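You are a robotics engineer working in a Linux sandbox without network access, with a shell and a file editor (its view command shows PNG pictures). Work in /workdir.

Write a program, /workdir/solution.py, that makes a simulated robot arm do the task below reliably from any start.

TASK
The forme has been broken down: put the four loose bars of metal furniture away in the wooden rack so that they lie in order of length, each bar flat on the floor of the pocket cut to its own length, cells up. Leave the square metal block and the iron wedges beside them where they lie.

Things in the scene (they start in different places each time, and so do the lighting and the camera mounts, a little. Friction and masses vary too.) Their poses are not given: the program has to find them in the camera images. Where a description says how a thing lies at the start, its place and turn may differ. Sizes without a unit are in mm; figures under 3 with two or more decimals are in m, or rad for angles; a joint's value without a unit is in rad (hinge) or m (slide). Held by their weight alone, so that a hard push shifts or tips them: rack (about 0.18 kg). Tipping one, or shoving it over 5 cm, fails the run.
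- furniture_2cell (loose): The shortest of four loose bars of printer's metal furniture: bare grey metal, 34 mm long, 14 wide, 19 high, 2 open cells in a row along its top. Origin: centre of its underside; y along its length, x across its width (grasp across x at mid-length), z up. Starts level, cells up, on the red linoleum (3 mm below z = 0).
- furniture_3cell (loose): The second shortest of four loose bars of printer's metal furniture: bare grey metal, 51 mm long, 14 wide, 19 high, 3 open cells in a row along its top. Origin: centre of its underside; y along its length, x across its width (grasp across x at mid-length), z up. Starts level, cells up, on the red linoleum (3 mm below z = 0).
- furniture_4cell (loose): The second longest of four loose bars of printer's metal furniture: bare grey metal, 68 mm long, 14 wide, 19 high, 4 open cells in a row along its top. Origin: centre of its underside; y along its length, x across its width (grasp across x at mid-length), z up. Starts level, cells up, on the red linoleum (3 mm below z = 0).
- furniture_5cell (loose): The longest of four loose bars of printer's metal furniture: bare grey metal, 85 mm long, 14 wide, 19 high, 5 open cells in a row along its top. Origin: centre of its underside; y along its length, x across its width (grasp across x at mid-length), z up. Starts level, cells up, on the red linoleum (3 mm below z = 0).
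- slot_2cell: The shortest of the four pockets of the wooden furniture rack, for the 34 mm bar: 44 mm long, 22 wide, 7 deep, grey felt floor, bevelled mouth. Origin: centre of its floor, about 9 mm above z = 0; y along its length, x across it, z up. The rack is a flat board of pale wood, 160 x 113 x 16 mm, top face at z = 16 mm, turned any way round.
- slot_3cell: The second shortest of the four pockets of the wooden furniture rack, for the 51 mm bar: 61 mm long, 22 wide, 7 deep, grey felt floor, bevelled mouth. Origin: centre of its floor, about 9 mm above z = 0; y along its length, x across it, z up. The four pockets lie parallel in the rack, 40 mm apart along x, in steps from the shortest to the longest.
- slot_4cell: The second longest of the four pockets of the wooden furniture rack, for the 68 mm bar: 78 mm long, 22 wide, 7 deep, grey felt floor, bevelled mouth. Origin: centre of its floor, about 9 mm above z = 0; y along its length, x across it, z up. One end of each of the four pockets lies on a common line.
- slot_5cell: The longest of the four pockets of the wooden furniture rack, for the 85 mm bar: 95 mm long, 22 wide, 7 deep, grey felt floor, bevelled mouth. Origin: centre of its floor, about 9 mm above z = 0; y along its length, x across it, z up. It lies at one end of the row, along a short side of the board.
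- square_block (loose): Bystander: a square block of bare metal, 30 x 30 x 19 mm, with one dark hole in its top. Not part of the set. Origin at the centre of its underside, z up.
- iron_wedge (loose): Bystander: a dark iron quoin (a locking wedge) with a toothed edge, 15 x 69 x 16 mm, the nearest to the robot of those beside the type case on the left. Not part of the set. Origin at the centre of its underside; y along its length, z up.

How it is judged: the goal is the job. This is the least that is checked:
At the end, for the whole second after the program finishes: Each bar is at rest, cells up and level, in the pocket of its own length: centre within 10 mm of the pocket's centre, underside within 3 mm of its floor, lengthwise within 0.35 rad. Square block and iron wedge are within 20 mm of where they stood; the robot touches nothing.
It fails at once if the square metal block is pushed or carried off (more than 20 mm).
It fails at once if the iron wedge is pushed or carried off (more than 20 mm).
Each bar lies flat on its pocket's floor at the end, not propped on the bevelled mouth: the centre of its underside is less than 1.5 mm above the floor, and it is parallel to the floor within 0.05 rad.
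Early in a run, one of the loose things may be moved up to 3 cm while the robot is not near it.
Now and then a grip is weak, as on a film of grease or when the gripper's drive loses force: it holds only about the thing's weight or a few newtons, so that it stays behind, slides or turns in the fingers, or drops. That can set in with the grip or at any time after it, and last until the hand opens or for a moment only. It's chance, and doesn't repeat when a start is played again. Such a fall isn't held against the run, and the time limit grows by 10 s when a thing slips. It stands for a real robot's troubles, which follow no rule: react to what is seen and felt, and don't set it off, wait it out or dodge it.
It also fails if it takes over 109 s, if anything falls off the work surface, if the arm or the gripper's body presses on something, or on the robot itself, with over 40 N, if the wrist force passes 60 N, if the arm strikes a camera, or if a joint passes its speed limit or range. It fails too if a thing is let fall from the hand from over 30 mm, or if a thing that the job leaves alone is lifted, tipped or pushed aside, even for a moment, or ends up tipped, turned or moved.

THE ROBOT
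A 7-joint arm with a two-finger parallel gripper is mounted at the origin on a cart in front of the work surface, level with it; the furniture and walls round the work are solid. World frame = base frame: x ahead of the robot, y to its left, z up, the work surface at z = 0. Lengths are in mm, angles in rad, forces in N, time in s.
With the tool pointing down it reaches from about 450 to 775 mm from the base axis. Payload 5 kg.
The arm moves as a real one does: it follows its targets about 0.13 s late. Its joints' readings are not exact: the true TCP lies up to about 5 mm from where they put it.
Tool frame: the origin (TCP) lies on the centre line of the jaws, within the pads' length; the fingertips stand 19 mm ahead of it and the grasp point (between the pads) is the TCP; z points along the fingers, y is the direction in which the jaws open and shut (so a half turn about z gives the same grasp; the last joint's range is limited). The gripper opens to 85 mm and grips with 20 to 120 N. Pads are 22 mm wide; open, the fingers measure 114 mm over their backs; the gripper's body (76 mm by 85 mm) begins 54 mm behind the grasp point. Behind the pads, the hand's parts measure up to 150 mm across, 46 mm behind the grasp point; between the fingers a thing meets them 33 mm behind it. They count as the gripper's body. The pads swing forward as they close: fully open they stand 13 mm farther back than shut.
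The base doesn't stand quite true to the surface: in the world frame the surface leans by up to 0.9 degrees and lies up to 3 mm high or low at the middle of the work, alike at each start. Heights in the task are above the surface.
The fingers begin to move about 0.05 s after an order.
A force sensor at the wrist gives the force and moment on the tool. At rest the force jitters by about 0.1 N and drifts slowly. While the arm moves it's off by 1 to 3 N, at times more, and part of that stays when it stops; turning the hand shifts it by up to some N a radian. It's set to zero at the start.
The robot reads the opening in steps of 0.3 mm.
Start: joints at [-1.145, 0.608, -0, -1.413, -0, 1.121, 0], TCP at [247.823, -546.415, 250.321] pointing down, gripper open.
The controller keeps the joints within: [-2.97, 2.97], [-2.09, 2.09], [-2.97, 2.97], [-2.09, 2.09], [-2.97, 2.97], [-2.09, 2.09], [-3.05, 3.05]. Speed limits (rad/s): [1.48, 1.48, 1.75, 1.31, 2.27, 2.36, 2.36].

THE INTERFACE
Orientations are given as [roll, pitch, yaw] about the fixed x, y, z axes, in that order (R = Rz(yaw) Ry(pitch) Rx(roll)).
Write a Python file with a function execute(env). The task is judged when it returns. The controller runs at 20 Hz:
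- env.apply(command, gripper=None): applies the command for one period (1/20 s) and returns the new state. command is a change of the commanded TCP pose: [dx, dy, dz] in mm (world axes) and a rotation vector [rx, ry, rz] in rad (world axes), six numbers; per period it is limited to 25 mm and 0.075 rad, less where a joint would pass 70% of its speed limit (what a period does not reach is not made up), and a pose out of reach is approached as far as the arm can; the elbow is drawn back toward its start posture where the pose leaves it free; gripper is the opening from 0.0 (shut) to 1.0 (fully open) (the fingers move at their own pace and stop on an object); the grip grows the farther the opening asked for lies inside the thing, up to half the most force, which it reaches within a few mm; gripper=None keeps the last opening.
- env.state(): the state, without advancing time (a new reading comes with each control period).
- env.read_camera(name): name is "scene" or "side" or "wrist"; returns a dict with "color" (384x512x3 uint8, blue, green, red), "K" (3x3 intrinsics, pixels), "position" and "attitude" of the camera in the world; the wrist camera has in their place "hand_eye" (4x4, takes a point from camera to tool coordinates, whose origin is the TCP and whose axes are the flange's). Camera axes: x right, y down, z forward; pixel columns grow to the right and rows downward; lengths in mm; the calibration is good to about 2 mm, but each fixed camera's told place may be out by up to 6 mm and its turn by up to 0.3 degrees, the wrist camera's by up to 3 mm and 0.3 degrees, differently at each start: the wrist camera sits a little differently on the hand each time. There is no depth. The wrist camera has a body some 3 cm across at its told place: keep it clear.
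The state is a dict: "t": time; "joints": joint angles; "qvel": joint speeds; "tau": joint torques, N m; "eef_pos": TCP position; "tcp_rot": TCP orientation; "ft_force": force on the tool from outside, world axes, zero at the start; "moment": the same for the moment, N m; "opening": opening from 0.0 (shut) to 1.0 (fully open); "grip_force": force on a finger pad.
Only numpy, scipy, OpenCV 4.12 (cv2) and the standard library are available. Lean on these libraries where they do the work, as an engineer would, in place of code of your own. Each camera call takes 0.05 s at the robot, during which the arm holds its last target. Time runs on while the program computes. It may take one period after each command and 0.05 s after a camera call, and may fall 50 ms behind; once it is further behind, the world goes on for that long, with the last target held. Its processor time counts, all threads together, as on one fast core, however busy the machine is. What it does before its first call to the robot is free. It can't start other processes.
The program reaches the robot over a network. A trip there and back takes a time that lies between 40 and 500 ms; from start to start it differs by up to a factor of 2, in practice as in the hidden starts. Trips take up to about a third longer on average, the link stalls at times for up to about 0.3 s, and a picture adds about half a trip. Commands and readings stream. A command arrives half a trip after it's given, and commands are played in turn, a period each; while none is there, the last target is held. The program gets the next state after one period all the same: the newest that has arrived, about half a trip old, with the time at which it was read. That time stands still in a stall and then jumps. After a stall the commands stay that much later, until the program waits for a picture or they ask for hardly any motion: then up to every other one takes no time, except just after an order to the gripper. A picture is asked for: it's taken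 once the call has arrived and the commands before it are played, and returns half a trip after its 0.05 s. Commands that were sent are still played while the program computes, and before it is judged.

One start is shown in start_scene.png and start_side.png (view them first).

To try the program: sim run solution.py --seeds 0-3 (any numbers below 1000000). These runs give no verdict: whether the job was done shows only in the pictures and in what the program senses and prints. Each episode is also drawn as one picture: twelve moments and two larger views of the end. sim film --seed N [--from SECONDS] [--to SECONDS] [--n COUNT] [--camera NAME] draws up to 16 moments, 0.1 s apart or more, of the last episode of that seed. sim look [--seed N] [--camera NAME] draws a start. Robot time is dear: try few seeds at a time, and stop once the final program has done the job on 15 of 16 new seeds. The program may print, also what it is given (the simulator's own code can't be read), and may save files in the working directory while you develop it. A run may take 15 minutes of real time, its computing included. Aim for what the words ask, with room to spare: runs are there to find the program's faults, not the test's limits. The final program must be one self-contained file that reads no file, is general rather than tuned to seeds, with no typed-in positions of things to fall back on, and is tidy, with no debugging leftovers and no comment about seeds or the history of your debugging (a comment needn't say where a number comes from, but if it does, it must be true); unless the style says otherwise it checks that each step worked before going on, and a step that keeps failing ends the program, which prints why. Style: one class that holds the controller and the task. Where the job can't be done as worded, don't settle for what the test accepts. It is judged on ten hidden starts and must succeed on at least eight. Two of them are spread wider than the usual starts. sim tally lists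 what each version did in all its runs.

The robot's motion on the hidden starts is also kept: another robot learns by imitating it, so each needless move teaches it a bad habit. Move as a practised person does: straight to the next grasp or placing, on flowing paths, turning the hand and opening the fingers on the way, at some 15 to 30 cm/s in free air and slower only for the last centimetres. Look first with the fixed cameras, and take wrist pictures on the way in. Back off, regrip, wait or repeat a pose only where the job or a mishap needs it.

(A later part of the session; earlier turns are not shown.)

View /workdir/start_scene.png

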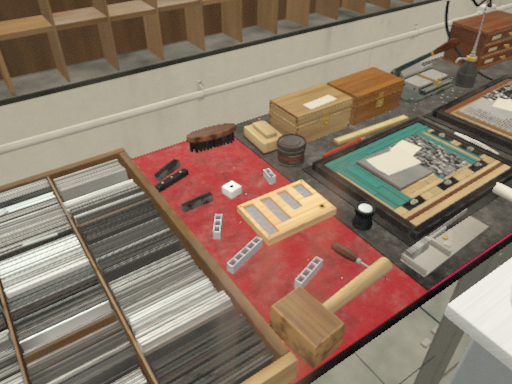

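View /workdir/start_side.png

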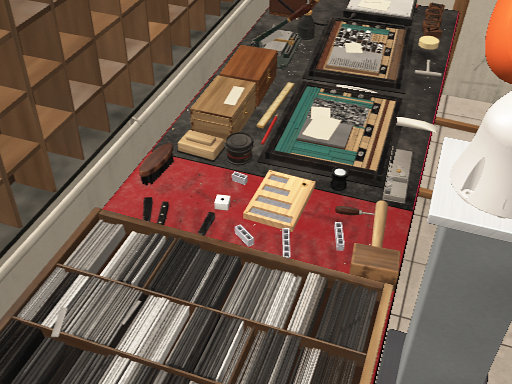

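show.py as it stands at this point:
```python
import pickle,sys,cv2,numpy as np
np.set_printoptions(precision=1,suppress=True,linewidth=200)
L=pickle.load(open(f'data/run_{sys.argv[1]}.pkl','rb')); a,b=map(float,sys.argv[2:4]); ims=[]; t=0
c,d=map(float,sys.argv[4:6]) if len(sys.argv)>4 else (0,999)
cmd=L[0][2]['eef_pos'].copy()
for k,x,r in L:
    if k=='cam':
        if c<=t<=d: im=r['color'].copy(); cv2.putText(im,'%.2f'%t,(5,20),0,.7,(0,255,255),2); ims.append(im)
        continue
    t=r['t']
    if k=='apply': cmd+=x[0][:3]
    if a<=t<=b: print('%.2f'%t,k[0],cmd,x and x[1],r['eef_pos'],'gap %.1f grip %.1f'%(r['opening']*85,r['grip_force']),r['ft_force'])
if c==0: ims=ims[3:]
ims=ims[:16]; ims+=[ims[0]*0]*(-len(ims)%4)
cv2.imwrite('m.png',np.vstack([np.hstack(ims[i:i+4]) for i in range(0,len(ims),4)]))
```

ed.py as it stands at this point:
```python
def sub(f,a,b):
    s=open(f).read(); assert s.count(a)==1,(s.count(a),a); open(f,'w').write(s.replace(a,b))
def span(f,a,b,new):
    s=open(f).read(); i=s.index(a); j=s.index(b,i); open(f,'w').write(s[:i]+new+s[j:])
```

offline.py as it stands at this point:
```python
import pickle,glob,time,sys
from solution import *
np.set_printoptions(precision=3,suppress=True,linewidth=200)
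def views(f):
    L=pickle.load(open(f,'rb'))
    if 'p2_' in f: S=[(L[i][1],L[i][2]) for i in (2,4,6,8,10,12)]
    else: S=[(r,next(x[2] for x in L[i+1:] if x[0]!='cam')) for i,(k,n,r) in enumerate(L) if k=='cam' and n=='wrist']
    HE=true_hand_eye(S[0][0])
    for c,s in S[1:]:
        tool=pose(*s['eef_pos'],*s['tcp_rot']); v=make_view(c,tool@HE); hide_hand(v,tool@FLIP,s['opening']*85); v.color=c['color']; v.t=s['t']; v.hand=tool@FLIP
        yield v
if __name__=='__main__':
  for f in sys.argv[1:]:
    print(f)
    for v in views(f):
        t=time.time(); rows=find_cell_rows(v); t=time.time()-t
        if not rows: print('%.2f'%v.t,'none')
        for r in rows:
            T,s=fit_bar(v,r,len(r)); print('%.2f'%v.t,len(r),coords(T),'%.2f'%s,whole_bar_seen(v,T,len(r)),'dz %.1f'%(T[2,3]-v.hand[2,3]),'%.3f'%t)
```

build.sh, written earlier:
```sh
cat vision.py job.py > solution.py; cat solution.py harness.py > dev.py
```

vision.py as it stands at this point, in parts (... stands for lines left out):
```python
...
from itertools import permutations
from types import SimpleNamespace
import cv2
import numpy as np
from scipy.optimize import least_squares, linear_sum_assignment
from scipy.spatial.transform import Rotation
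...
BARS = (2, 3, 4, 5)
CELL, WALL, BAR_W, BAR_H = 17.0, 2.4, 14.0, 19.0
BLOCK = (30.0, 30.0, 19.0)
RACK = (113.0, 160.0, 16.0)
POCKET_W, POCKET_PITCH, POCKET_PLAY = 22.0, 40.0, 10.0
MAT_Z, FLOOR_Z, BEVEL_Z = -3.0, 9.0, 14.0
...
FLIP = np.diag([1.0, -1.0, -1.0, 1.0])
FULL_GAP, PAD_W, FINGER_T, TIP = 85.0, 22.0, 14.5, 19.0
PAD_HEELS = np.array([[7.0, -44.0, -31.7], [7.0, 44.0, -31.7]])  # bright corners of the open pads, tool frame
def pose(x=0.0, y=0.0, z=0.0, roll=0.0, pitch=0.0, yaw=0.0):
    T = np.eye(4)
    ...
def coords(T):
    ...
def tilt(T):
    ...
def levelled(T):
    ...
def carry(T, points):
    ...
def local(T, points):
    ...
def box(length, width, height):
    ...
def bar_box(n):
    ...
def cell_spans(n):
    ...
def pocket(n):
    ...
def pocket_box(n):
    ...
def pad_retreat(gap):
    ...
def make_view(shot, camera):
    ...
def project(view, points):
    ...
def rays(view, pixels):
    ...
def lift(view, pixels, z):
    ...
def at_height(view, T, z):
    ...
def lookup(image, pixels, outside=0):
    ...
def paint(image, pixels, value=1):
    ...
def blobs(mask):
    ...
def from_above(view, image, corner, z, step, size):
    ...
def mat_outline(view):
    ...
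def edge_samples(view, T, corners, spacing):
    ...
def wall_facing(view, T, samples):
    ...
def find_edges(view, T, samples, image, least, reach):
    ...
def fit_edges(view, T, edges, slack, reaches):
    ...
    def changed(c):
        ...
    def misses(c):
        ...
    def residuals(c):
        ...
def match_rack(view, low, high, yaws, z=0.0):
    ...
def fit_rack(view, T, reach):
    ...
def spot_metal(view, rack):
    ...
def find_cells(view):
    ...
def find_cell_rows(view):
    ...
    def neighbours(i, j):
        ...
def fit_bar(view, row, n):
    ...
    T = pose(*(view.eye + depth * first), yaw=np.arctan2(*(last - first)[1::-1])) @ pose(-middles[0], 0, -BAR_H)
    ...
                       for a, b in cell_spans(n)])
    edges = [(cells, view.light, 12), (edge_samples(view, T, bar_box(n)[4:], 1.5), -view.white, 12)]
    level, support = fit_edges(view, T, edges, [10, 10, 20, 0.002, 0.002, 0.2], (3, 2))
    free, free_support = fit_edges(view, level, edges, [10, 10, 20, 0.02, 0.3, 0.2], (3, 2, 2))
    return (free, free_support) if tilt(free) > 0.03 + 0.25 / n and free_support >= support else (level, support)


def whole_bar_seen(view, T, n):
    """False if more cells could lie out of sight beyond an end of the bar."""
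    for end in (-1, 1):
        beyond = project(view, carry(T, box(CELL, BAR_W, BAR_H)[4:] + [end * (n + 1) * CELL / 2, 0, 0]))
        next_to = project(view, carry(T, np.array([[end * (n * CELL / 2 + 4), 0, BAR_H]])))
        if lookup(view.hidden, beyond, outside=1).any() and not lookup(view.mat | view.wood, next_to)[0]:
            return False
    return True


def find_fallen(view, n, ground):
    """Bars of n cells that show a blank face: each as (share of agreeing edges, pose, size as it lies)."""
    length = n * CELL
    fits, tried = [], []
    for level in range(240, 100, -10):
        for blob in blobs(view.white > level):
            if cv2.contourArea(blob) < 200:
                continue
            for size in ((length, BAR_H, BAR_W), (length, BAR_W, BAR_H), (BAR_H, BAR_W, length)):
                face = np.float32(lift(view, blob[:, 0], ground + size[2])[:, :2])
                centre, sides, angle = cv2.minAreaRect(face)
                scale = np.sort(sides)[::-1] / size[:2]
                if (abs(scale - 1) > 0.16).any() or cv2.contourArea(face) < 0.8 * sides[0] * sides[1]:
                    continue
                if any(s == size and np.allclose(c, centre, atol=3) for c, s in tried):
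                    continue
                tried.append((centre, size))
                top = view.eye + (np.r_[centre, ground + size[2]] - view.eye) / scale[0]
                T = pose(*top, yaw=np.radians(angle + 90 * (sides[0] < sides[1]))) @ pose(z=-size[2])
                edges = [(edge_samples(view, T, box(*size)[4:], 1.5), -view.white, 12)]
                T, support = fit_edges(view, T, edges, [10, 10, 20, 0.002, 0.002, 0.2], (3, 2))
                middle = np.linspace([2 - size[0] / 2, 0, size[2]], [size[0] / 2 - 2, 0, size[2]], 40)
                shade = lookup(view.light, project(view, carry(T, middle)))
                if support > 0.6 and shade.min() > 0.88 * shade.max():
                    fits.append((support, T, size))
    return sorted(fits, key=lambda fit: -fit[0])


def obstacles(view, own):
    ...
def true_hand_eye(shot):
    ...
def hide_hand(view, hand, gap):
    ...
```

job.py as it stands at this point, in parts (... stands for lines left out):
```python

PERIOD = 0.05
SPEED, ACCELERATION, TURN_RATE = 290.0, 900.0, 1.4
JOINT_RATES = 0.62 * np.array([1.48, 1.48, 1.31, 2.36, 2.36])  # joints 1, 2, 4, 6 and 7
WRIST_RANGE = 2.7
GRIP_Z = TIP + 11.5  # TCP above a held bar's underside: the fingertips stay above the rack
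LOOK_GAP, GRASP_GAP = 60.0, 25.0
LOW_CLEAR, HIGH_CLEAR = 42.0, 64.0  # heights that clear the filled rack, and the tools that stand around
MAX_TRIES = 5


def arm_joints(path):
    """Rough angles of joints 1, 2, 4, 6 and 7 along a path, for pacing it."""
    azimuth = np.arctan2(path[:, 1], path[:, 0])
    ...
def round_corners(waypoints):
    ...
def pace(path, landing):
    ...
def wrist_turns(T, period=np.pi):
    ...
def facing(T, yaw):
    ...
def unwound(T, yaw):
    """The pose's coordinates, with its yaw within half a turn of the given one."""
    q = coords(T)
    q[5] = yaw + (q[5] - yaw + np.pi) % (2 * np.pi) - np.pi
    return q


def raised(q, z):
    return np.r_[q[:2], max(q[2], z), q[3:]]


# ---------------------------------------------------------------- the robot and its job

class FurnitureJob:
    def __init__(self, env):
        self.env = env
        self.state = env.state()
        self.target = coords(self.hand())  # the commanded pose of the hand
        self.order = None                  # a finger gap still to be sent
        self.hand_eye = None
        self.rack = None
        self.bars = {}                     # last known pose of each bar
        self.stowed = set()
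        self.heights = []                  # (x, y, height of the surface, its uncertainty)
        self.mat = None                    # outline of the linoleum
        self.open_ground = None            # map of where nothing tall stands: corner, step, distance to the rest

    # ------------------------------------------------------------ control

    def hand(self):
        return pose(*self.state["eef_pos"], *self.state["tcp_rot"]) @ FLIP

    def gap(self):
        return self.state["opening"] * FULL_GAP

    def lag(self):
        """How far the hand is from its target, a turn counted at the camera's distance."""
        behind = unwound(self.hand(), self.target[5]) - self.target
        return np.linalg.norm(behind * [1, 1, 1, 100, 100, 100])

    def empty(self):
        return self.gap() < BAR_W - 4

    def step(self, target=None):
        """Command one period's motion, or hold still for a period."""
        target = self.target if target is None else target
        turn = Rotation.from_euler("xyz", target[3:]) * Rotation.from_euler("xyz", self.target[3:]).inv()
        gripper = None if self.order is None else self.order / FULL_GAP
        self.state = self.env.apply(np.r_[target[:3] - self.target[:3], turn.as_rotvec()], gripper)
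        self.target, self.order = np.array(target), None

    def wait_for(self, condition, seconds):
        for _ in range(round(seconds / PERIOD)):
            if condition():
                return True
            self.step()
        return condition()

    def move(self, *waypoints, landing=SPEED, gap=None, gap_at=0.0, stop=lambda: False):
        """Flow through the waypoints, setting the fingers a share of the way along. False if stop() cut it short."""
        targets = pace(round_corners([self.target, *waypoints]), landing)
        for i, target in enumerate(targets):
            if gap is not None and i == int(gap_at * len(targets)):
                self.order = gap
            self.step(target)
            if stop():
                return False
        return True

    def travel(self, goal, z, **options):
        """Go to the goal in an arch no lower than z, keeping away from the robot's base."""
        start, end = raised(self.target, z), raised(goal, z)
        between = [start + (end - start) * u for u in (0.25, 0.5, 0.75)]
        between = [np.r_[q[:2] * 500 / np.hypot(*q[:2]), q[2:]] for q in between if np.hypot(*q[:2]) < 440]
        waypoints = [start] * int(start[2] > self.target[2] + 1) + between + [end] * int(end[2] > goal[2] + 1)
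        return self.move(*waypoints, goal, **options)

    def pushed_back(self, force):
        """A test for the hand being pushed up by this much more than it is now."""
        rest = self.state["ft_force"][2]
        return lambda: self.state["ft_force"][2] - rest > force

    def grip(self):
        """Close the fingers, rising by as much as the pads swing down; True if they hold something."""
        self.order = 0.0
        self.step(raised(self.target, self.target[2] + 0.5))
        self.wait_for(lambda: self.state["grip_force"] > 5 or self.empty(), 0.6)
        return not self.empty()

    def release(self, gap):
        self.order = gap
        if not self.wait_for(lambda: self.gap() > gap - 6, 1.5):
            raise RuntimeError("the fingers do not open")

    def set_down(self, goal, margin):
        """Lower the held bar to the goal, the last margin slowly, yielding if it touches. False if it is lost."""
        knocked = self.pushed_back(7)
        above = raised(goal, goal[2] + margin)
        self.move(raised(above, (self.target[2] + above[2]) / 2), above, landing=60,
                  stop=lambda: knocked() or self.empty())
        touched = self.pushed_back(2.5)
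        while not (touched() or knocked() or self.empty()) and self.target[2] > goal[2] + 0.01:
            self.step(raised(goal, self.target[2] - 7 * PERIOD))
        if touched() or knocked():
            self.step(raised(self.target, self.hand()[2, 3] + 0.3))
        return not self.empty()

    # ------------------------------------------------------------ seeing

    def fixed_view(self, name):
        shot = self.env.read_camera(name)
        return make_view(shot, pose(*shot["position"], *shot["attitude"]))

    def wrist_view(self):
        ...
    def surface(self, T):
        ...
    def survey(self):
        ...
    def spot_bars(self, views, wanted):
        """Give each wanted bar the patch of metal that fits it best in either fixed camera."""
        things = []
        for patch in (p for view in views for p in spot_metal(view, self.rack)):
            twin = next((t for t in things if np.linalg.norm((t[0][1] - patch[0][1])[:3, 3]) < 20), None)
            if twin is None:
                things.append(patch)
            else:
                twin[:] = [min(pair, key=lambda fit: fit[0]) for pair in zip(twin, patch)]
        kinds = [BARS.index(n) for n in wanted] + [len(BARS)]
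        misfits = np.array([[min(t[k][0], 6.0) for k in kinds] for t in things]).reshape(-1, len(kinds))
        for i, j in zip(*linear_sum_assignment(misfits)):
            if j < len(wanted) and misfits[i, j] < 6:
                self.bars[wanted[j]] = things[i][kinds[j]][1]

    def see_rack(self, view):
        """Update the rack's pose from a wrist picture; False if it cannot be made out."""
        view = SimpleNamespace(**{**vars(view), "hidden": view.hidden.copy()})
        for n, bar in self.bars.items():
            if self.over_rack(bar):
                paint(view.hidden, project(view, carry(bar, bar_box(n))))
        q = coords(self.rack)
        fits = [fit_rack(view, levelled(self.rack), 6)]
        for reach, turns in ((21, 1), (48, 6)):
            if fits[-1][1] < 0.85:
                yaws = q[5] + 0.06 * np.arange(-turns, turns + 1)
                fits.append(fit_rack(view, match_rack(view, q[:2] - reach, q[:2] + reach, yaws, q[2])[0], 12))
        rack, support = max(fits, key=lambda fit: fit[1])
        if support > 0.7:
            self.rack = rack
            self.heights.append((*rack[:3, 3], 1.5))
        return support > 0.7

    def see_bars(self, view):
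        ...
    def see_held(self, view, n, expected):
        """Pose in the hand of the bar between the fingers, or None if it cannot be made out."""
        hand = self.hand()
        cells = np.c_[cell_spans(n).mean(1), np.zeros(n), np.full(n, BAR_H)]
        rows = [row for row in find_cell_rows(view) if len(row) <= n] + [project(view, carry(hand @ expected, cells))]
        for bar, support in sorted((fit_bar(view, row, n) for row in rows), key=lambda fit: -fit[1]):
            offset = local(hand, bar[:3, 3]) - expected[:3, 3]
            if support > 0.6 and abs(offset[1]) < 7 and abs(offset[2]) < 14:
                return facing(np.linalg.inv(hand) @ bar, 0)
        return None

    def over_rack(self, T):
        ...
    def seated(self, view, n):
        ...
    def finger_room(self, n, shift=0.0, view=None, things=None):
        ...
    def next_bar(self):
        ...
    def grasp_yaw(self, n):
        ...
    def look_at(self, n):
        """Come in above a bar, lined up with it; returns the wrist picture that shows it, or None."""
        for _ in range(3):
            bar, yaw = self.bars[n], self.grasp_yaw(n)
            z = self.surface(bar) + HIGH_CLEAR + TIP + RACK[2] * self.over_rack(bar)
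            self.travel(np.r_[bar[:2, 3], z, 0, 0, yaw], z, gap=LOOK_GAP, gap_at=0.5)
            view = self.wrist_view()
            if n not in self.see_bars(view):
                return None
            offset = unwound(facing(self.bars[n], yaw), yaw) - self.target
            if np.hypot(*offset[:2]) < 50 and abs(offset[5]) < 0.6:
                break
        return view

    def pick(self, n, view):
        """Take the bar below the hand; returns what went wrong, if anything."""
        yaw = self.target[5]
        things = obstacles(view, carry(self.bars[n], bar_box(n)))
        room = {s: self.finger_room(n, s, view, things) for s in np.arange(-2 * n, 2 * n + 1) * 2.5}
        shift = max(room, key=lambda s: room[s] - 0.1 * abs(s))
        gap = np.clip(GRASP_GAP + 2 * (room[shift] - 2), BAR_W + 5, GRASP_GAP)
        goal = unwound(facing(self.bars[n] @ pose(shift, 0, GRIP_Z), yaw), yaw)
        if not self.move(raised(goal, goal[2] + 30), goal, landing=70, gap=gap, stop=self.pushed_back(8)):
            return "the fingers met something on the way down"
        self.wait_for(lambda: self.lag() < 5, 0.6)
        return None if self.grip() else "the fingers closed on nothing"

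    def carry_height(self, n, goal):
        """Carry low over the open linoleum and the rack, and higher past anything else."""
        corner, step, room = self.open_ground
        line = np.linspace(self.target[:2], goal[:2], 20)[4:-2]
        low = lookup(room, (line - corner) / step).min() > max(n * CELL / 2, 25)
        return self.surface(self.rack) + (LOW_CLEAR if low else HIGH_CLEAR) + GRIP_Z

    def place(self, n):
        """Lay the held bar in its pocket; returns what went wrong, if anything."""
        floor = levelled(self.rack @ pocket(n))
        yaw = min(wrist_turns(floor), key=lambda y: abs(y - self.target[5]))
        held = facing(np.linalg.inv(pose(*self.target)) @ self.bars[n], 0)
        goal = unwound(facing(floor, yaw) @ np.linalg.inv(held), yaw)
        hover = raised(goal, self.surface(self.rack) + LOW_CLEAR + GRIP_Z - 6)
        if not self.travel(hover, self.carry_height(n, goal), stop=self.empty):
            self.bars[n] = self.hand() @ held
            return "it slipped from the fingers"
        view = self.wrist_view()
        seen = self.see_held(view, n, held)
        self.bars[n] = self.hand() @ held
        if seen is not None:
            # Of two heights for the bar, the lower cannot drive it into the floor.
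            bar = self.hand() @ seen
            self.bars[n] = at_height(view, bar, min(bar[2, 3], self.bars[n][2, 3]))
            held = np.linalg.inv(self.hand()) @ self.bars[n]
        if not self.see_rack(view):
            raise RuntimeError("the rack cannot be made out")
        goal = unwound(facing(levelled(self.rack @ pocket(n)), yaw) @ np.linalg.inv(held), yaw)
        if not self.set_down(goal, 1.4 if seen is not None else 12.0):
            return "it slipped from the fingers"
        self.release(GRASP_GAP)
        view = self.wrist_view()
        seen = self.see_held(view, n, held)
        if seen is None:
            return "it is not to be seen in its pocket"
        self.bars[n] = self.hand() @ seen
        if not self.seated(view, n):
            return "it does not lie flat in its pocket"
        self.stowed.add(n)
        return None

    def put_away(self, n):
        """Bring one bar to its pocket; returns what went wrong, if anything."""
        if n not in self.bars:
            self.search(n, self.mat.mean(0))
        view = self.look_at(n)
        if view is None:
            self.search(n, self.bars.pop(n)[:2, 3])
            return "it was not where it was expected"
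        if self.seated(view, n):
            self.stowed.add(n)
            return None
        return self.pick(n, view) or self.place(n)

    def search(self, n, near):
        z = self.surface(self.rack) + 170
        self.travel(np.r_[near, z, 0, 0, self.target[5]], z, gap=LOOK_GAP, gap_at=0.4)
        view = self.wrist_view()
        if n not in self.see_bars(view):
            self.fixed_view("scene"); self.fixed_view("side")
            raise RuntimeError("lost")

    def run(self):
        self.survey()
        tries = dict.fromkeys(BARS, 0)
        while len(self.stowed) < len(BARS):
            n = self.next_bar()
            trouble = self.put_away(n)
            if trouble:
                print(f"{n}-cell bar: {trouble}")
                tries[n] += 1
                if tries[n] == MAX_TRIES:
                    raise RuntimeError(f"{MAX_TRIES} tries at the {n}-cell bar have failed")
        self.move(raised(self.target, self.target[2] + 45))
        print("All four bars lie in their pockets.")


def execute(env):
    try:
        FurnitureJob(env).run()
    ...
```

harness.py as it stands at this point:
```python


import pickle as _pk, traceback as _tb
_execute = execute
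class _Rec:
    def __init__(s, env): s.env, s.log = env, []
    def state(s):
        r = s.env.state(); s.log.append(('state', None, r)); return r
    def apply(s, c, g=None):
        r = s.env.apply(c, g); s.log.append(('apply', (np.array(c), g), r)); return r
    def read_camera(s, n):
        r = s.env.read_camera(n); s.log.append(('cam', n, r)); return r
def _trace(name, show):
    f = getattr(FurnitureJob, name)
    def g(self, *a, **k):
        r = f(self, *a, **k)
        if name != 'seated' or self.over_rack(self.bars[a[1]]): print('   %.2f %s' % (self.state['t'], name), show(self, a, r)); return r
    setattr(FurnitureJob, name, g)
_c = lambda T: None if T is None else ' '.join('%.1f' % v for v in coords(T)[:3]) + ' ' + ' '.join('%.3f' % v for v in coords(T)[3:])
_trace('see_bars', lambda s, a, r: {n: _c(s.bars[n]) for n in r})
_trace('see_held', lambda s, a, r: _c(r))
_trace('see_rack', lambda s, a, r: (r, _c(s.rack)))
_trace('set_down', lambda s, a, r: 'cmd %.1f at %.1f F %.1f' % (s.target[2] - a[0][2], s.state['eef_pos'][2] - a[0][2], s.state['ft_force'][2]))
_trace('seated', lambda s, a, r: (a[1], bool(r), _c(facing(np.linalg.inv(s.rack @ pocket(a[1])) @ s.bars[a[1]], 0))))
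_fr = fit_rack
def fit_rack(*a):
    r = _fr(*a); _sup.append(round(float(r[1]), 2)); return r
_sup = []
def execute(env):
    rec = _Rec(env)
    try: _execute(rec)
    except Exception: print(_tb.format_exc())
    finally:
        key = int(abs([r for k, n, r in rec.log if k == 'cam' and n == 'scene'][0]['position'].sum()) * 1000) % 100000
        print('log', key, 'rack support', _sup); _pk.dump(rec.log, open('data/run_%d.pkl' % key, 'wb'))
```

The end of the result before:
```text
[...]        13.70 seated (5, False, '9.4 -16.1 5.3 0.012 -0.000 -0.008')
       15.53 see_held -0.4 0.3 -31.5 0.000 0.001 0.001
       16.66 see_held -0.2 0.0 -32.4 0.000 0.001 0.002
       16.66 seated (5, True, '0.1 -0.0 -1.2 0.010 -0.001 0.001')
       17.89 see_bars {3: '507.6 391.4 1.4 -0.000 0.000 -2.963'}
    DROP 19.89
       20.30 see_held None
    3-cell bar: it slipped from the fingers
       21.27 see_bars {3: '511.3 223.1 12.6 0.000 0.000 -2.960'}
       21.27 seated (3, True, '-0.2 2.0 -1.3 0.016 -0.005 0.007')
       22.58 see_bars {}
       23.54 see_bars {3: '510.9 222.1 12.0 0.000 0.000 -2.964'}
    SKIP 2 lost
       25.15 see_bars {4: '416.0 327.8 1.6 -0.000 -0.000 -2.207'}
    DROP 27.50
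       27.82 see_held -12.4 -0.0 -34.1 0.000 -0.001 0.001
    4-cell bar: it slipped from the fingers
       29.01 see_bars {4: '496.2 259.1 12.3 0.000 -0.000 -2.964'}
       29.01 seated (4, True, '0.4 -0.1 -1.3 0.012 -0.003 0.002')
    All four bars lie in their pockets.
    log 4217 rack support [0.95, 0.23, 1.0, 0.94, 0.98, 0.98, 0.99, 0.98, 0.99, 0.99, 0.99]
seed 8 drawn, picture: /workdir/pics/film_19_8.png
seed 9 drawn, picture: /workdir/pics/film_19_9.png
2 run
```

```bash
cd /workdir; python3 show.py 98750 13.5 15 | cut -c1-130; python3 show.py 4217 12.1 13.1 7 24 | cut -c1-130
```

View /workdir/m.png

```text
13.53 s [475.7 258.6  72.1] None [475.3 258.7  72.7] gap 11.8 grip 59.4 [ 1.6 -0.4 -0.9]
13.57 a [475.7 258.5  71.1] None [475.5 258.6  72.3] gap 11.8 grip 59.4 [ 1.3  0.5 -0.6]
13.62 a [475.8 258.4  68.1] None [475.6 258.6  72.2] gap 11.8 grip 59.4 [ 1.3  0.6 -0.2]
13.68 a [475.9 258.2  63.4] None [475.6 258.6  71.9] gap 11.8 grip 59.4 [ 1.1  0.9 -0.1]
13.72 a [476.  258.1  59.8] None [475.7 258.6  70.8] gap 11.8 grip 59.4 [0.5 0.7 0.1]
13.78 a [476. 258.  57.] None [475.9 258.5  68.5] gap 11.8 grip 59.4 [1.4 1.1 0.3]
13.82 a [476.1 257.9  54.2] None [475.9 258.3  65.2] gap 11.8 grip 59.4 [ 1.7  0.8 -0.6]
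13.88 a [476.1 257.9  51.3] None [476.  258.2  61.9] gap 11.8 grip 59.4 [ 1.3  0.1 -1.1]
13.93 a [476.1 257.9  48.5] 0.2 [476.  258.1  58.7] gap 11.8 grip 59.4 [ 1.2  0.9 -0.5]
13.97 a [476.1 257.9  45.9] None [476.  258.   55.8] gap 11.8 grip 59.4 [ 1.3  0.1 -1. ]
14.03 a [476.1 257.9  44.9] None [476.  258.   52.9] gap 16.0 grip 0.0 [1.6 1.1 0.6]
14.07 a [476.1 257.9  44.5] 0.0 [476.1 258.   50.1] gap 16.8 grip 0.0 [ 0.5  0.7 -0.5]
14.12 a [476.1 257.9  44.2] None [476.  257.9  47.8] gap 17.1 grip 0.0 [ 1.1  0.6 -0.5]
14.18 a [476.1 257.9  43.8] None [476.  257.9  46.2] gap 12.7 grip 31.8 [-0.5 -0.9 28.8]
14.22 a [476.1 257.9  46.5] None [476.2 258.   45.9] gap 11.5 grip 61.2 [-9.7 -5.2 56.6]
12.12 a [493.4 282.3  50. ] None [493.3 282.3  61.5] gap 25.1 grip 0.0 [-0.6  1.4 -1.1]
12.18 a [493.4 282.3  50. ] None [493.4 282.3  57.4] gap 25.1 grip 0.0 [ 0.   0.3 -0.6]
12.22 a [493.4 282.3  50. ] None [493.4 282.3  54.4] gap 25.1 grip 0.0 [-0.  -0.  -1.3]
12.28 a [493.4 282.3  50.5] 0.0 [493.3 282.3  52.2] gap 25.1 grip 0.0 [-0.   0.1 -1.3]
12.32 a [493.4 282.3  50.5] None [493.3 282.3  51. ] gap 25.1 grip 0.0 [-0.2  0.4 -0.9]
12.38 a [493.4 282.3  50.5] None [493.3 282.3  50.5] gap 23.6 grip 0.0 [-0.2  0.7 -0.5]
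12.43 a [493.4 282.3  50.5] None [493.4 282.3  50.4] gap 16.6 grip 0.0 [-0.5  0.4 -0.1]
12.47 a [493.4 282.3  50.5] None [493.4 282.4  50.5] gap 11.5 grip 61.1 [-0.9  0.9  8.2]
12.52 a [493.4 282.3  51.5] None [493.5 282.4  50.6] gap 11.5 grip 60.8 [-1.1  0.2  4.7]
12.57 a [493.4 282.3  54.6] None [493.5 282.4  50.6] gap 11.5 grip 60.8 [-1.1  0.2  4.9]
12.62 a [493.4 282.3  59.8] None [493.5 282.4  50.6] gap 11.5 grip 60.4 [-0.5  0.6  1.9]
12.68 a [493.3 282.5  67. ] None [493.4 282.3  51.1] gap 11.5 grip 60.1 [-0.6  0.4 -1.6]
12.72 a [492.1 283.9  73. ] None [493.3 282.3  52.8] gap 13.3 grip 17.5 [-0.8 -0.1 -2.6]
12.78 a [489.7 286.7  76.1] None [493.2 282.3  56.2] gap 13.6 grip 5.0 [-0.2 -0.4 -3. ]
12.82 a [485.9 291.1  76.8] None [493.2 282.4  60.3] gap 13.6 grip 0.0 [-0.1 -0.5 -1.5]
12.87 a [482.6 294.9  76.3] None [492.8 283.   65.8] gap 7.1 grip 0.0 [ 0.5 -0.6  0.6]
12.93 a [482.6 294.9  77.2] None [491.3 284.9  71.2] gap 0.3 grip 0.0 [ 1.1 -1.1  1.3]
12.97 a [482.6 294.9  80. ] None [489.  287.8  74. ] gap 0.0 grip 0.0 [ 0.1 -0.   1.1]
13.02 a [482.6 294.9  84.6] None [486.6 290.5  75.2] gap 0.0 grip 0.0 [-0.6  1.2  0.1]
13.07 a [482.6 294.9  91.1] None [484.3 293.1  76.5] gap 0.0 grip 0.0 [-1.4  1.8 -0.7]
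```

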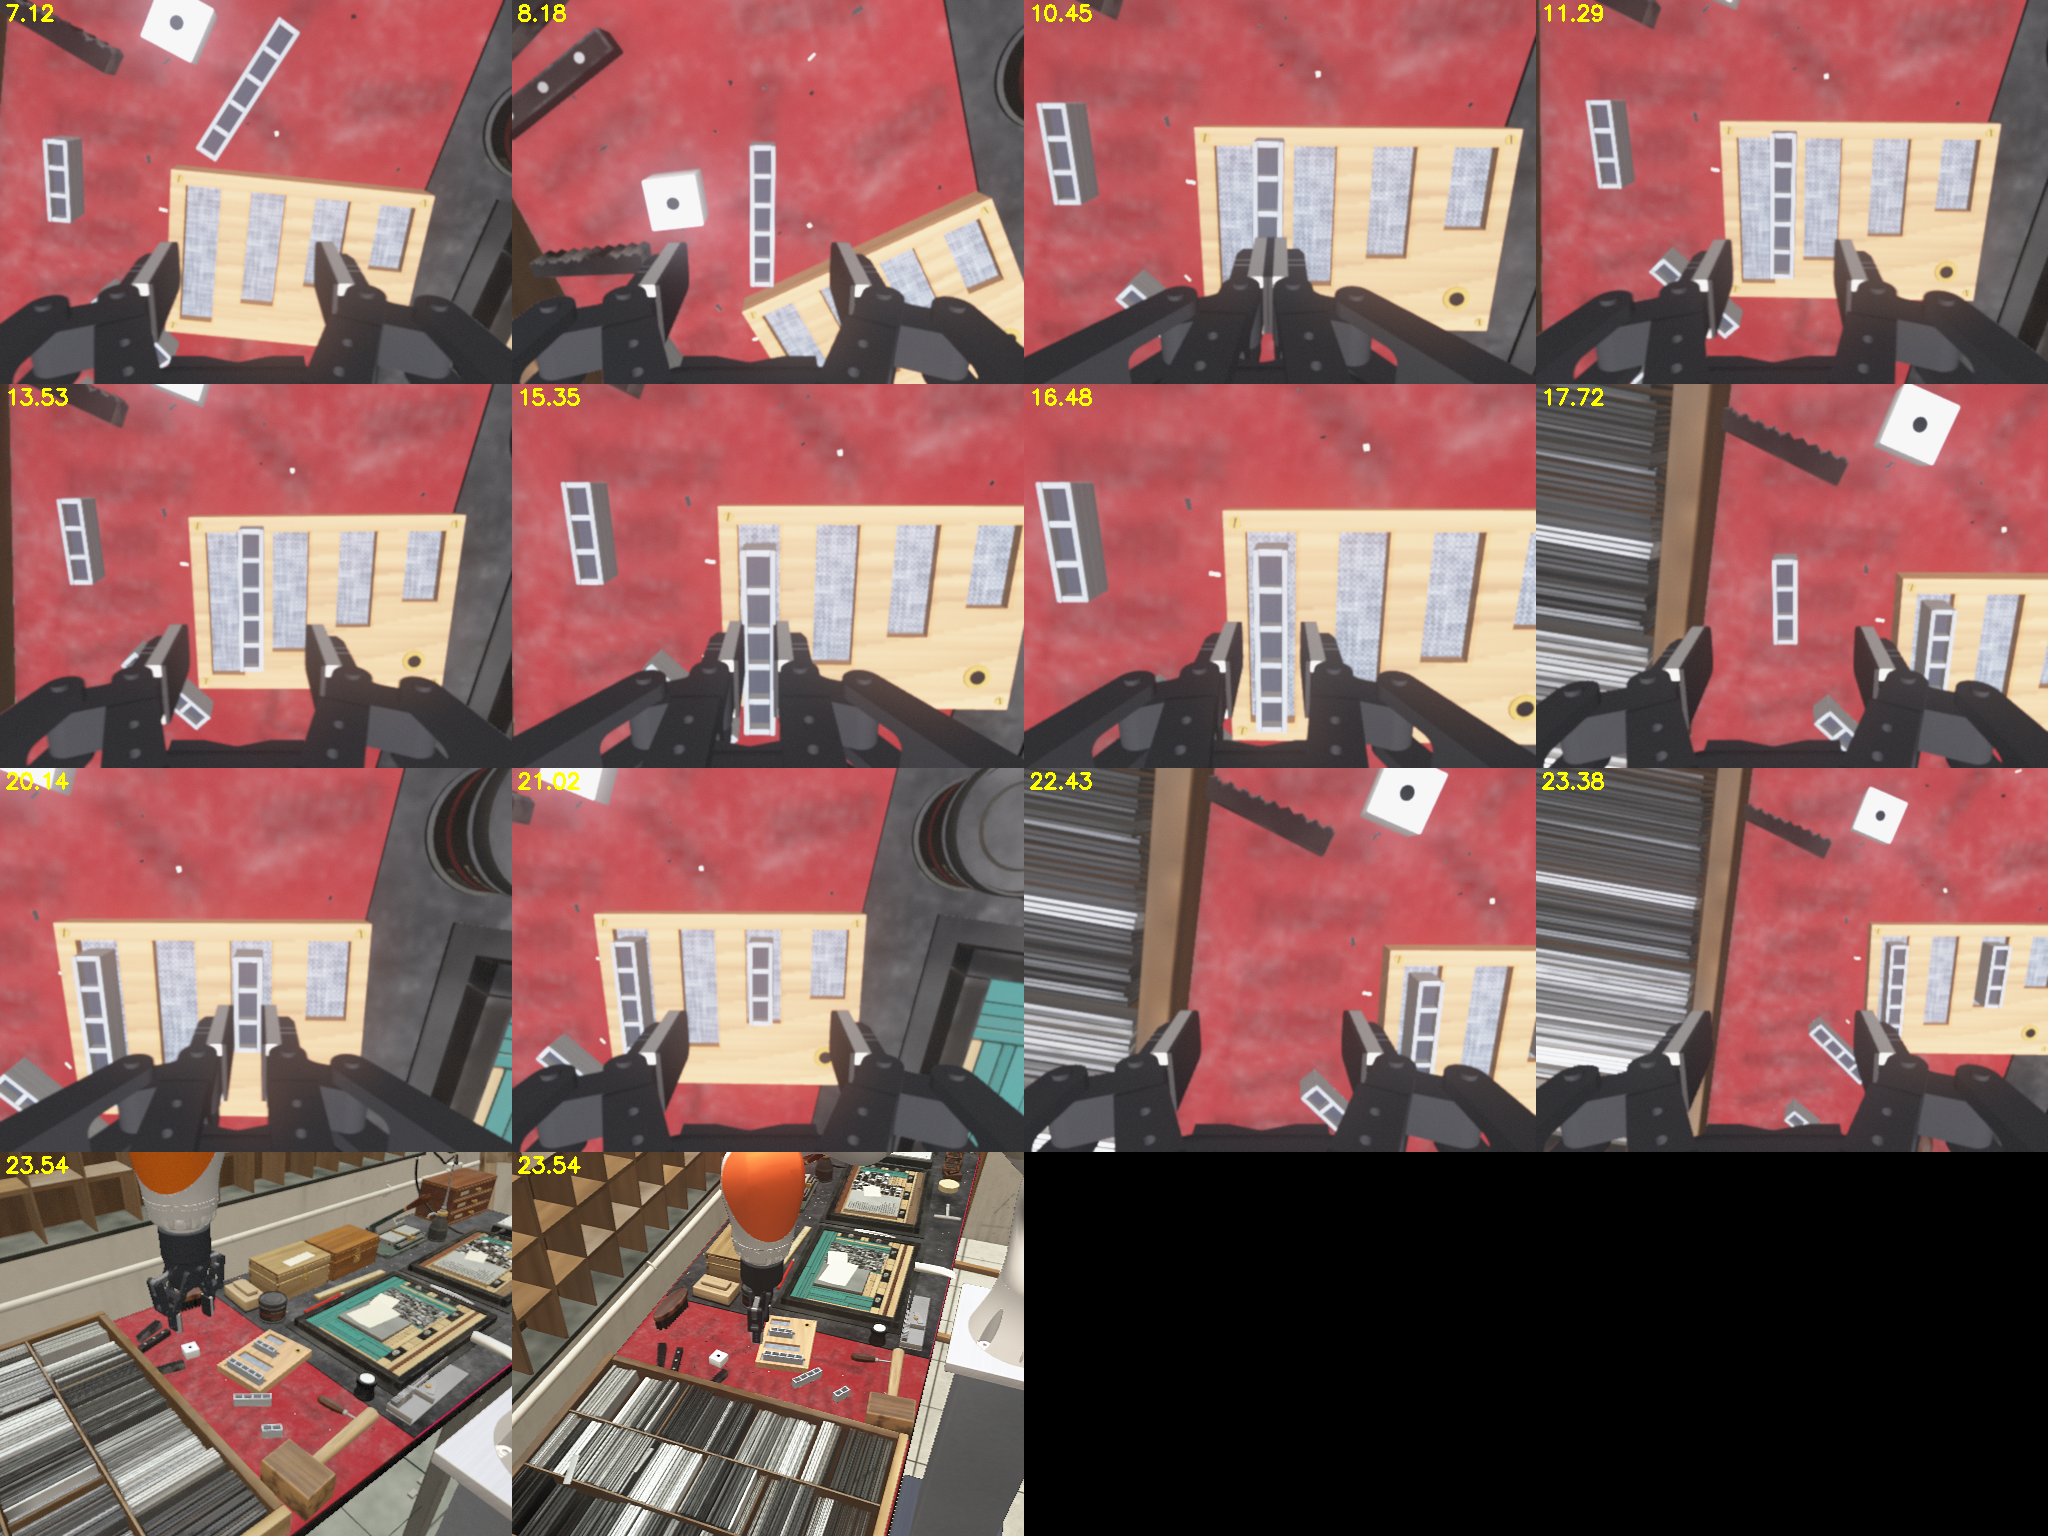

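```bash
cd /workdir; python3 - <<'E'
from ed import *
f='vision.py'
span(f,"def whole_bar_seen","def find_fallen",'''def whole_bar_seen(view, T, n):
    """False if the rim runs on beyond an end of the bar, or could do so out of sight."""
    rail = (BAR_W - WALL) / 2
    for end in (-1, 1):
        def pixels(beyond, across):
            return project(view, carry(T, np.array([[end * (n * CELL / 2 + x), y, BAR_H] for x in beyond for y in across])))

        last, after = lookup(view.white, pixels((-CELL / 2, CELL / 2), (0, -rail, rail))).reshape(2, 3)
        if after[1:].min() - max(after[0], last[0]) > 0.6 * (last[1:].min() - last[0]):
            return False
        out_of_sight = lookup(view.hidden, pixels((0, CELL), (-rail, rail)), outside=1).any()
        if out_of_sight and not lookup(view.mat | view.wood, pixels([4], [0]))[0]:
            return False
    return True


''')
E
sh build.sh; python3 offline.py data/run_4217.pkl | grep "^13.7"; python3 offline.py data/run* data/p2* | awk '/True/{t++} /False/{f++} END{print t,f}'
cat dev.py > exp.py; cat >> exp.py <<'E'
def _run(self):
    self.survey()
    for n in (5,):
        self.pick(n,self.look_at(n)); z=self.target.copy(); self.move(raised(z,z[2]+3))
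        for g in (0,8,9,10,11,11.5,12,12.5,13,13.5):
            self.order=g; self.wait_for(lambda:False,.3); print(g,'%.1f %.1f'%(self.gap(),self.state['grip_force']))
FurnitureJob.run=_run
E
sim run exp.py --seeds 9
```

```text
13.70 5 [493.316 282.558  18.587   0.     -0.     -2.974] 0.97 True dz -84.6 0.007
13.70 2 [503.455 383.128  13.121   0.      0.     -2.966] 0.91 False dz -90.1 0.007
160 99
seed 9: ran (9.9 s)
  peaks (forces smoothed over 0.04 s; joint_speed as a share of its limit): {'wrist_N': 5.57, 'joint_speed': 0.57}
  printed:
       4.36 see_bars {5: '651.7 251.2 1.1 -0.000 -0.000 -2.525'}
    0 11.8 61.1
    8 11.8 61.1
    9 11.8 61.1
    10 11.8 61.1
    11 11.8 61.1
    11.5 11.8 60.0
    12 12.1 47.9
    12.5 12.7 35.7
    13 13.0 23.3
    13.5 13.6 10.8
    log 4217 rack support [0.95]
seed 9 drawn, picture: /workdir/pics/film_20_9.png
1 run
```

```bash
cd /workdir; python3 - <<'E'
from ed import *
f='job.py'
sub(f,"        return self.gap() < BAR_W - 4\n","        return self.gap() < LIGHT_GAP + 0.3 and self.state[\"grip_force\"] < 0.5\n")
sub(f,"LOW_CLEAR, HIGH","LIGHT_GAP = 13.1  # grips with about 20 N, so that a bar slides in the fingers before it presses hard\nLOW_CLEAR, HIGH")
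span(f,"    def set_down","    # ------------------------------------------------------------ seeing",'''    def yield_upward(self, by):
        """Take back the descent that the arm has yet to make, and a little more."""
        z = self.hand()[2, 3] + by
        while self.target[2] < z:
            self.step(raised(self.target, min(z, self.target[2] + 18)))

    def set_down(self, goal, margin):
        """Lower the held bar to the goal, the last margin slowly, yielding if it touches. False if it is lost."""
        knocked = self.pushed_back(6)
        above = raised(goal, goal[2] + margin)
        self.move(raised(above, (self.target[2] + above[2]) / 2), above, landing=60, gap=LIGHT_GAP, gap_at=0.3,
                  stop=lambda: knocked() or self.empty())
        touched = self.pushed_back(2.5)
        while not (touched() or knocked() or self.empty()) and self.target[2] > goal[2] + 0.01:
            self.step(raised(goal, self.target[2] - 7 * PERIOD))
        if self.empty():
            self.order = GRASP_GAP
            self.yield_upward(2.0)
            return False
        if touched() or knocked():
            self.yield_upward(0.3)
        return True

''')
sub(f,'''            return "the fingers met''','''            self.yield_upward(3.0)
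            return "the fingers met''')
span(f,"    def place(","    def run(",'''    def place(self, n):
        """Lay the held bar in its pocket; returns what went wrong, if anything."""
        yaw = min(wrist_turns(self.rack @ pocket(n)), key=lambda y: abs(y - self.target[5]))
        held = facing(np.linalg.inv(pose(*self.target)) @ self.bars[n], 0)

        def laid():
            floor = facing(levelled(self.rack @ pocket(n)), yaw)
            return unwound(floor @ pose(z=0.3) @ np.linalg.inv(held), yaw)

        def slipped():
            self.bars[n] = self.hand() @ held
            return "it slipped from the fingers"

        hover = raised(laid(), self.surface(self.rack) + LOW_CLEAR + GRIP_Z - 6)
        if not self.travel(hover, self.carry_height(n, hover), stop=self.empty):
            return slipped()
        view = self.wrist_view()
        if self.empty():
            return slipped()
        self.bars[n] = self.hand() @ held
        seen = self.see_held(view, n, held)
        if seen is not None:
            # Of the expected height and the seen one, the lower cannot drive the bar into the floor.
            self.bars[n] = at_height(view, seen, min(seen[2, 3], self.bars[n][2, 3]))
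            held = np.linalg.inv(self.hand()) @ self.bars[n]
        if not self.see_rack(view) and not self.rack_measured:
            raise RuntimeError("the rack cannot be made out")
        if not self.set_down(laid(), 1.0 if seen is not None and tilt(held) < 0.05 else 8.0):
            return slipped()
        self.release(GRASP_GAP)
        view = self.wrist_view()
        seen = self.see_held(view, n, held)
        if seen is None:
            return "it is not to be seen in its pocket"
        self.bars[n] = seen
        if not self.seated(view, n):
            return "it does not lie flat in its pocket"
        self.stowed.add(n)
        return None

    def search(self, n):
        """Look for a missing bar: from higher up, then with the fixed cameras, then all along the linoleum."""
        def seen_from(place, yaw):
            z = self.surface(self.rack) + 190
            self.travel(np.r_[within_reach(place, 720), z, 0, 0, yaw], z, gap=LOOK_GAP, gap_at=0.5)
            return n in self.see_bars(self.wrist_view())

        if n in self.bars and seen_from(self.bars.pop(n)[:2, 3] - 50 * pose(*self.target)[:2, 0], self.target[5]):
            return True
        self.spot_bars([self.fixed_view("scene"), self.fixed_view("side")], [n])
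        places = [self.bars.pop(n)[:2, 3]] if n in self.bars else []
        low, high = self.mat.min(0), self.mat.max(0)
        places += [low + (high - low) * [u, 0.75] for u in (0.3, 0.7)]
        return any(seen_from(place, -np.pi / 2) for place in places)

    def put_away(self, n):
        """Bring one bar to its pocket; returns what went wrong, if anything."""
        view = self.look_at(n) if n in self.bars else None
        if view is None:
            if not self.search(n):
                raise RuntimeError(f"the {n}-cell bar is nowhere to be seen with its cells up")
            return "it had to be searched for"
        if self.seated(view, n):
            self.stowed.add(n)
            return None
        return self.pick(n, view) or self.place(n)

''')
sub(f,'"""Pose in the hand of the bar between the fingers, or None if it cannot be made out."""','"""Pose of the bar expected at this pose in the hand, or None if it cannot be made out."""')
sub(f,"return facing(np.linalg.inv(hand) @ bar, 0)","return facing(bar, self.target[5])")
sub(f,"def raised(",'''def within_reach(place, farthest=775.0):
    """The place, moved toward or away from the base to where the arm can point straight down."""
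    return place * np.clip(np.hypot(*place), 430, farthest) / np.hypot(*place)


def raised(''')
sub(f,"np.r_[bar[:2, 3], z, 0, 0, yaw]","np.r_[within_reach(bar[:2, 3]), z, 0, 0, yaw]")
sub(f,'''            twin = next(''','''            if any(np.linalg.norm((bar - patch[0][1])[:2, 3]) < 20 for bar in self.bars.values()):
                continue
            twin = next(''')
sub(f,"        self.rack = None\n","        self.rack = None\n        self.rack_measured = False         # whether the wrist camera has fixed the rack's pose\n")
sub(f,"            self.rack = rack\n","            self.rack, self.rack_measured = rack, True\n")
sub('harness.py',"lambda s, a, r: _c(r))","lambda s, a, r: r is not None and _c(np.linalg.inv(s.hand()) @ r))")
E
cat > drops.py <<'E'
_rng = np.random.default_rng(_SEED); _left = dict.fromkeys(BARS, _DROPS); _cd = [None, None]
_place, _step = FurnitureJob.place, FurnitureJob.step
def _p(self, n):
    if _left[n]:
        _left[n] -= 1; g = (self.rack @ pocket(n))[:2, 3]; _cd[1] = (g, np.linalg.norm(g - self.target[:2]) * _rng.uniform(.1, .9))
    r = _place(self, n); _cd[:] = None, None; return r
def _s(self, target=None):
    if _cd[1] is not None and np.linalg.norm(_cd[1][0] - self.target[:2]) < _cd[1][1]:
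        self.order = 15.0; print('DROP %.2f' % self.state['t']); _cd[:] = 2, None
    elif _cd[0] is not None:
        _cd[0] -= 1
        if _cd[0] == 0: self.order = 0.0; _cd[0] = None
    _step(self, target)
FurnitureJob.place, FurnitureJob.step = _p, _s
E
cat > skip.py <<'E'
def _q(self,n):
    print('SKIP',n); self.stowed.add(n); self.bars.pop(n,None); return True
FurnitureJob.search=_q
E
sh build.sh; (cat dev.py; echo "_SEED,_DROPS=None,2"; cat drops.py skip.py) > exp.py; sim run exp.py --seeds 10-12 | grep -v "see_rack\|set_down"
```

```text
seed 10: ran (31.92 s, 0.06 s of it while the program computed)
  peaks (forces smoothed over 0.04 s; joint_speed as a share of its limit): {'wrist_N': 12.12, 'joint_speed': 0.54}
  printed:
       4.59 see_bars {5: '430.7 385.2 1.9 -0.000 0.000 -2.680'}
    DROP 6.39
    5-cell bar: it slipped from the fingers
       8.48 see_bars {5: '406.1 305.6 1.1 -0.000 0.001 0.688', 4: '317.0 319.6 1.3 -0.000 0.000 1.635', 2: '354.9 404.8 1.5 0.000 0.000 0.396'}
    DROP 10.22
    4-cell bar: it slipped from the fingers
       12.10 see_bars {2: '353.8 404.3 1.6 -0.000 0.000 -2.733'}
    SKIP 5
    5-cell bar: it had to be searched for
       13.75 see_bars {3: '605.6 201.0 0.9 -0.000 0.000 -2.269'}
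    DROP 16.00
    3-cell bar: it slipped from the fingers
       17.03 see_bars {3: '483.4 258.9 14.6 0.006 0.135 2.626'}
       17.03 seated (3, False, '-7.0 1.0 1.5 -0.006 0.133 0.103')
    DROP 18.48
    3-cell bar: it slipped from the fingers
       19.37 see_bars {3: '479.2 261.9 12.5 -0.000 -0.000 2.571'}
       19.37 seated (3, True, '-1.5 0.8 -1.4 -0.013 -0.002 0.052')
       20.69 see_bars {2: '354.2 405.2 1.5 -0.000 0.000 -2.733'}
    DROP 22.24
    2-cell bar: it slipped from the fingers
       23.32 see_bars {3: '478.1 263.1 10.0 0.000 -0.000 2.570', 2: '406.2 363.7 1.5 -0.000 0.000 -3.099'}
    DROP 24.93
    2-cell bar: it slipped from the fingers
       26.22 see_bars {4: '402.3 259.9 21.6 -0.000 -0.000 2.189', 3: '477.8 261.8 11.5 -0.000 0.000 2.562'}
    DROP 27.82
    4-cell bar: it slipped from the fingers
       29.19 see_bars {}
    SKIP 4
    4-cell bar: it had to be searched for
       30.12 see_bars {3: '478.7 263.9 10.7 0.000 0.000 2.564'}
    SKIP 2
    2-cell bar: it had to be searched for
    All four bars lie in their pockets.
    log 82252 rack support [0.98, 0.96, 0.95]
seed 11: ran (30.73 s, 0.08 s of it while the program computed)
  peaks (forces smoothed over 0.04 s; joint_speed as a share of its limit): {'wrist_N': 11.48, 'joint_speed': 0.61}
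  printed:
       4.56 see_bars {5: '354.8 378.7 4.5 -0.000 0.001 -2.160'}
    DROP 6.15
    5-cell bar: it slipped from the fingers
       7.25 see_bars {5: '387.4 274.1 1.6 -0.000 0.000 -1.674', 2: '403.3 328.6 3.7 -0.013 0.187 -0.406'}
    DROP 8.85
    5-cell bar: it slipped from the fingers
       9.87 see_bars {}
    SKIP 5
    5-cell bar: it had to be searched for
       11.32 see_bars {4: '615.2 247.0 0.5 -0.000 0.000 -1.143'}
    DROP 13.02
    4-cell bar: it slipped from the fingers
       14.33 see_bars {5: '437.5 202.0 10.1 0.041 -0.135 -1.338', 4: '522.5 225.9 20.6 0.000 -0.000 -1.229'}
       14.33 seated (4, False, '1.3 -59.5 7.5 -0.008 -0.013 0.153')
    DROP 15.88
    4-cell bar: it slipped from the fingers
       16.88 see_bars {}
    SKIP 4
    4-cell bar: it had to be searched for
       18.63 see_bars {3: '533.2 407.1 1.3 0.000 0.000 -2.822'}
    DROP 20.43
    3-cell bar: it slipped from the fingers
       21.66 see_bars {3: '522.8 323.2 1.2 0.000 0.000 -2.232'}
    DROP 23.57
    3-cell bar: it slipped from the fingers
       24.56 see_bars {2: '407.8 327.2 1.7 -0.000 -0.000 -0.372'}
    SKIP 3
    3-cell bar: it had to be searched for
       25.93 see_bars {2: '405.8 327.3 1.7 -0.000 0.000 -0.356'}
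    DROP 27.93
    2-cell bar: it slipped from the fingers
       28.92 see_bars {}
    SKIP 2
    2-cell bar: it had to be searched for
    All four bars lie in their pockets.
    log 7728 rack support [0.95, 0.82, 0.82, 0.82]
seed 12: ran (32.97 s, 0.17 s of it while the program computed)
  peaks (forces smoothed over 0.04 s; joint_speed as a share of its limit): {'wrist_N': 10.64, 'joint_speed': 0.52}
  printed:
       4.64 see_bars {5: '433.9 368.3 2.1 -0.000 0.000 -2.940'}
    DROP 6.44
    5-cell bar: it slipped from the fingers
       7.53 see_bars {}
    SKIP 5
    5-cell bar: it had to be searched for
       9.18 see_bars {4: '526.1 397.2 1.5 -0.000 0.000 -1.852'}
    DROP 11.18
    4-cell bar: it slipped from the fingers
       12.27 see_bars {4: '495.9 274.7 19.4 -0.000 -0.000 -0.993'}
       12.27 seated (4, False, '23.7 -58.5 4.6 -0.011 -0.003 -0.546')
    DROP 14.07
    4-cell bar: it slipped from the fingers
       15.32 see_bars {}
    SKIP 4
    4-cell bar: it had to be searched for
       17.41 see_bars {3: '647.6 223.8 1.5 -0.000 0.000 -2.663'}
    DROP 19.01
    3-cell bar: it slipped from the fingers
       20.80 see_bars {2: '327.2 357.6 2.4 -0.000 0.000 2.542'}
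    DROP 22.49
    2-cell bar: it slipped from the fingers
       23.54 see_bars {}
    SKIP 2
    2-cell bar: it had to be searched for
       24.68 see_bars {3: '605.9 225.0 1.5 -0.000 0.000 -2.665'}
    DROP 26.33
    3-cell bar: it slipped from the fingers
       27.42 see_bars {3: '569.7 239.2 18.7 0.000 0.000 3.007'}
       27.42 seated (3, False, '-66.8 -18.4 4.2 -0.010 0.006 0.313')
       29.57 see_held -0.5 0.2 -31.3 0.000 -0.000 -0.007
       30.41 see_held False
    3-cell bar: it is not to be seen in its pocket
       31.09 see_bars {3: '501.0 250.1 13.8 0.000 -0.000 2.724'}
       31.09 seated (3, True, '-0.1 1.1 -0.8 -0.013 0.001 0.029')
    All four bars lie in their pockets.
    log 21332 rack support [0.96, 0.82, 0.83, 0.83, 0.62, 0.62, 0.62, 0.84, 0.84, 0.84, 0.85]
seed 10 drawn, picture: /workdir/pics/film_23_10.png
seed 11 drawn, picture: /workdir/pics/film_23_11.png
seed 12 drawn, picture: /workdir/pics/film_23_12.png
3 run
```

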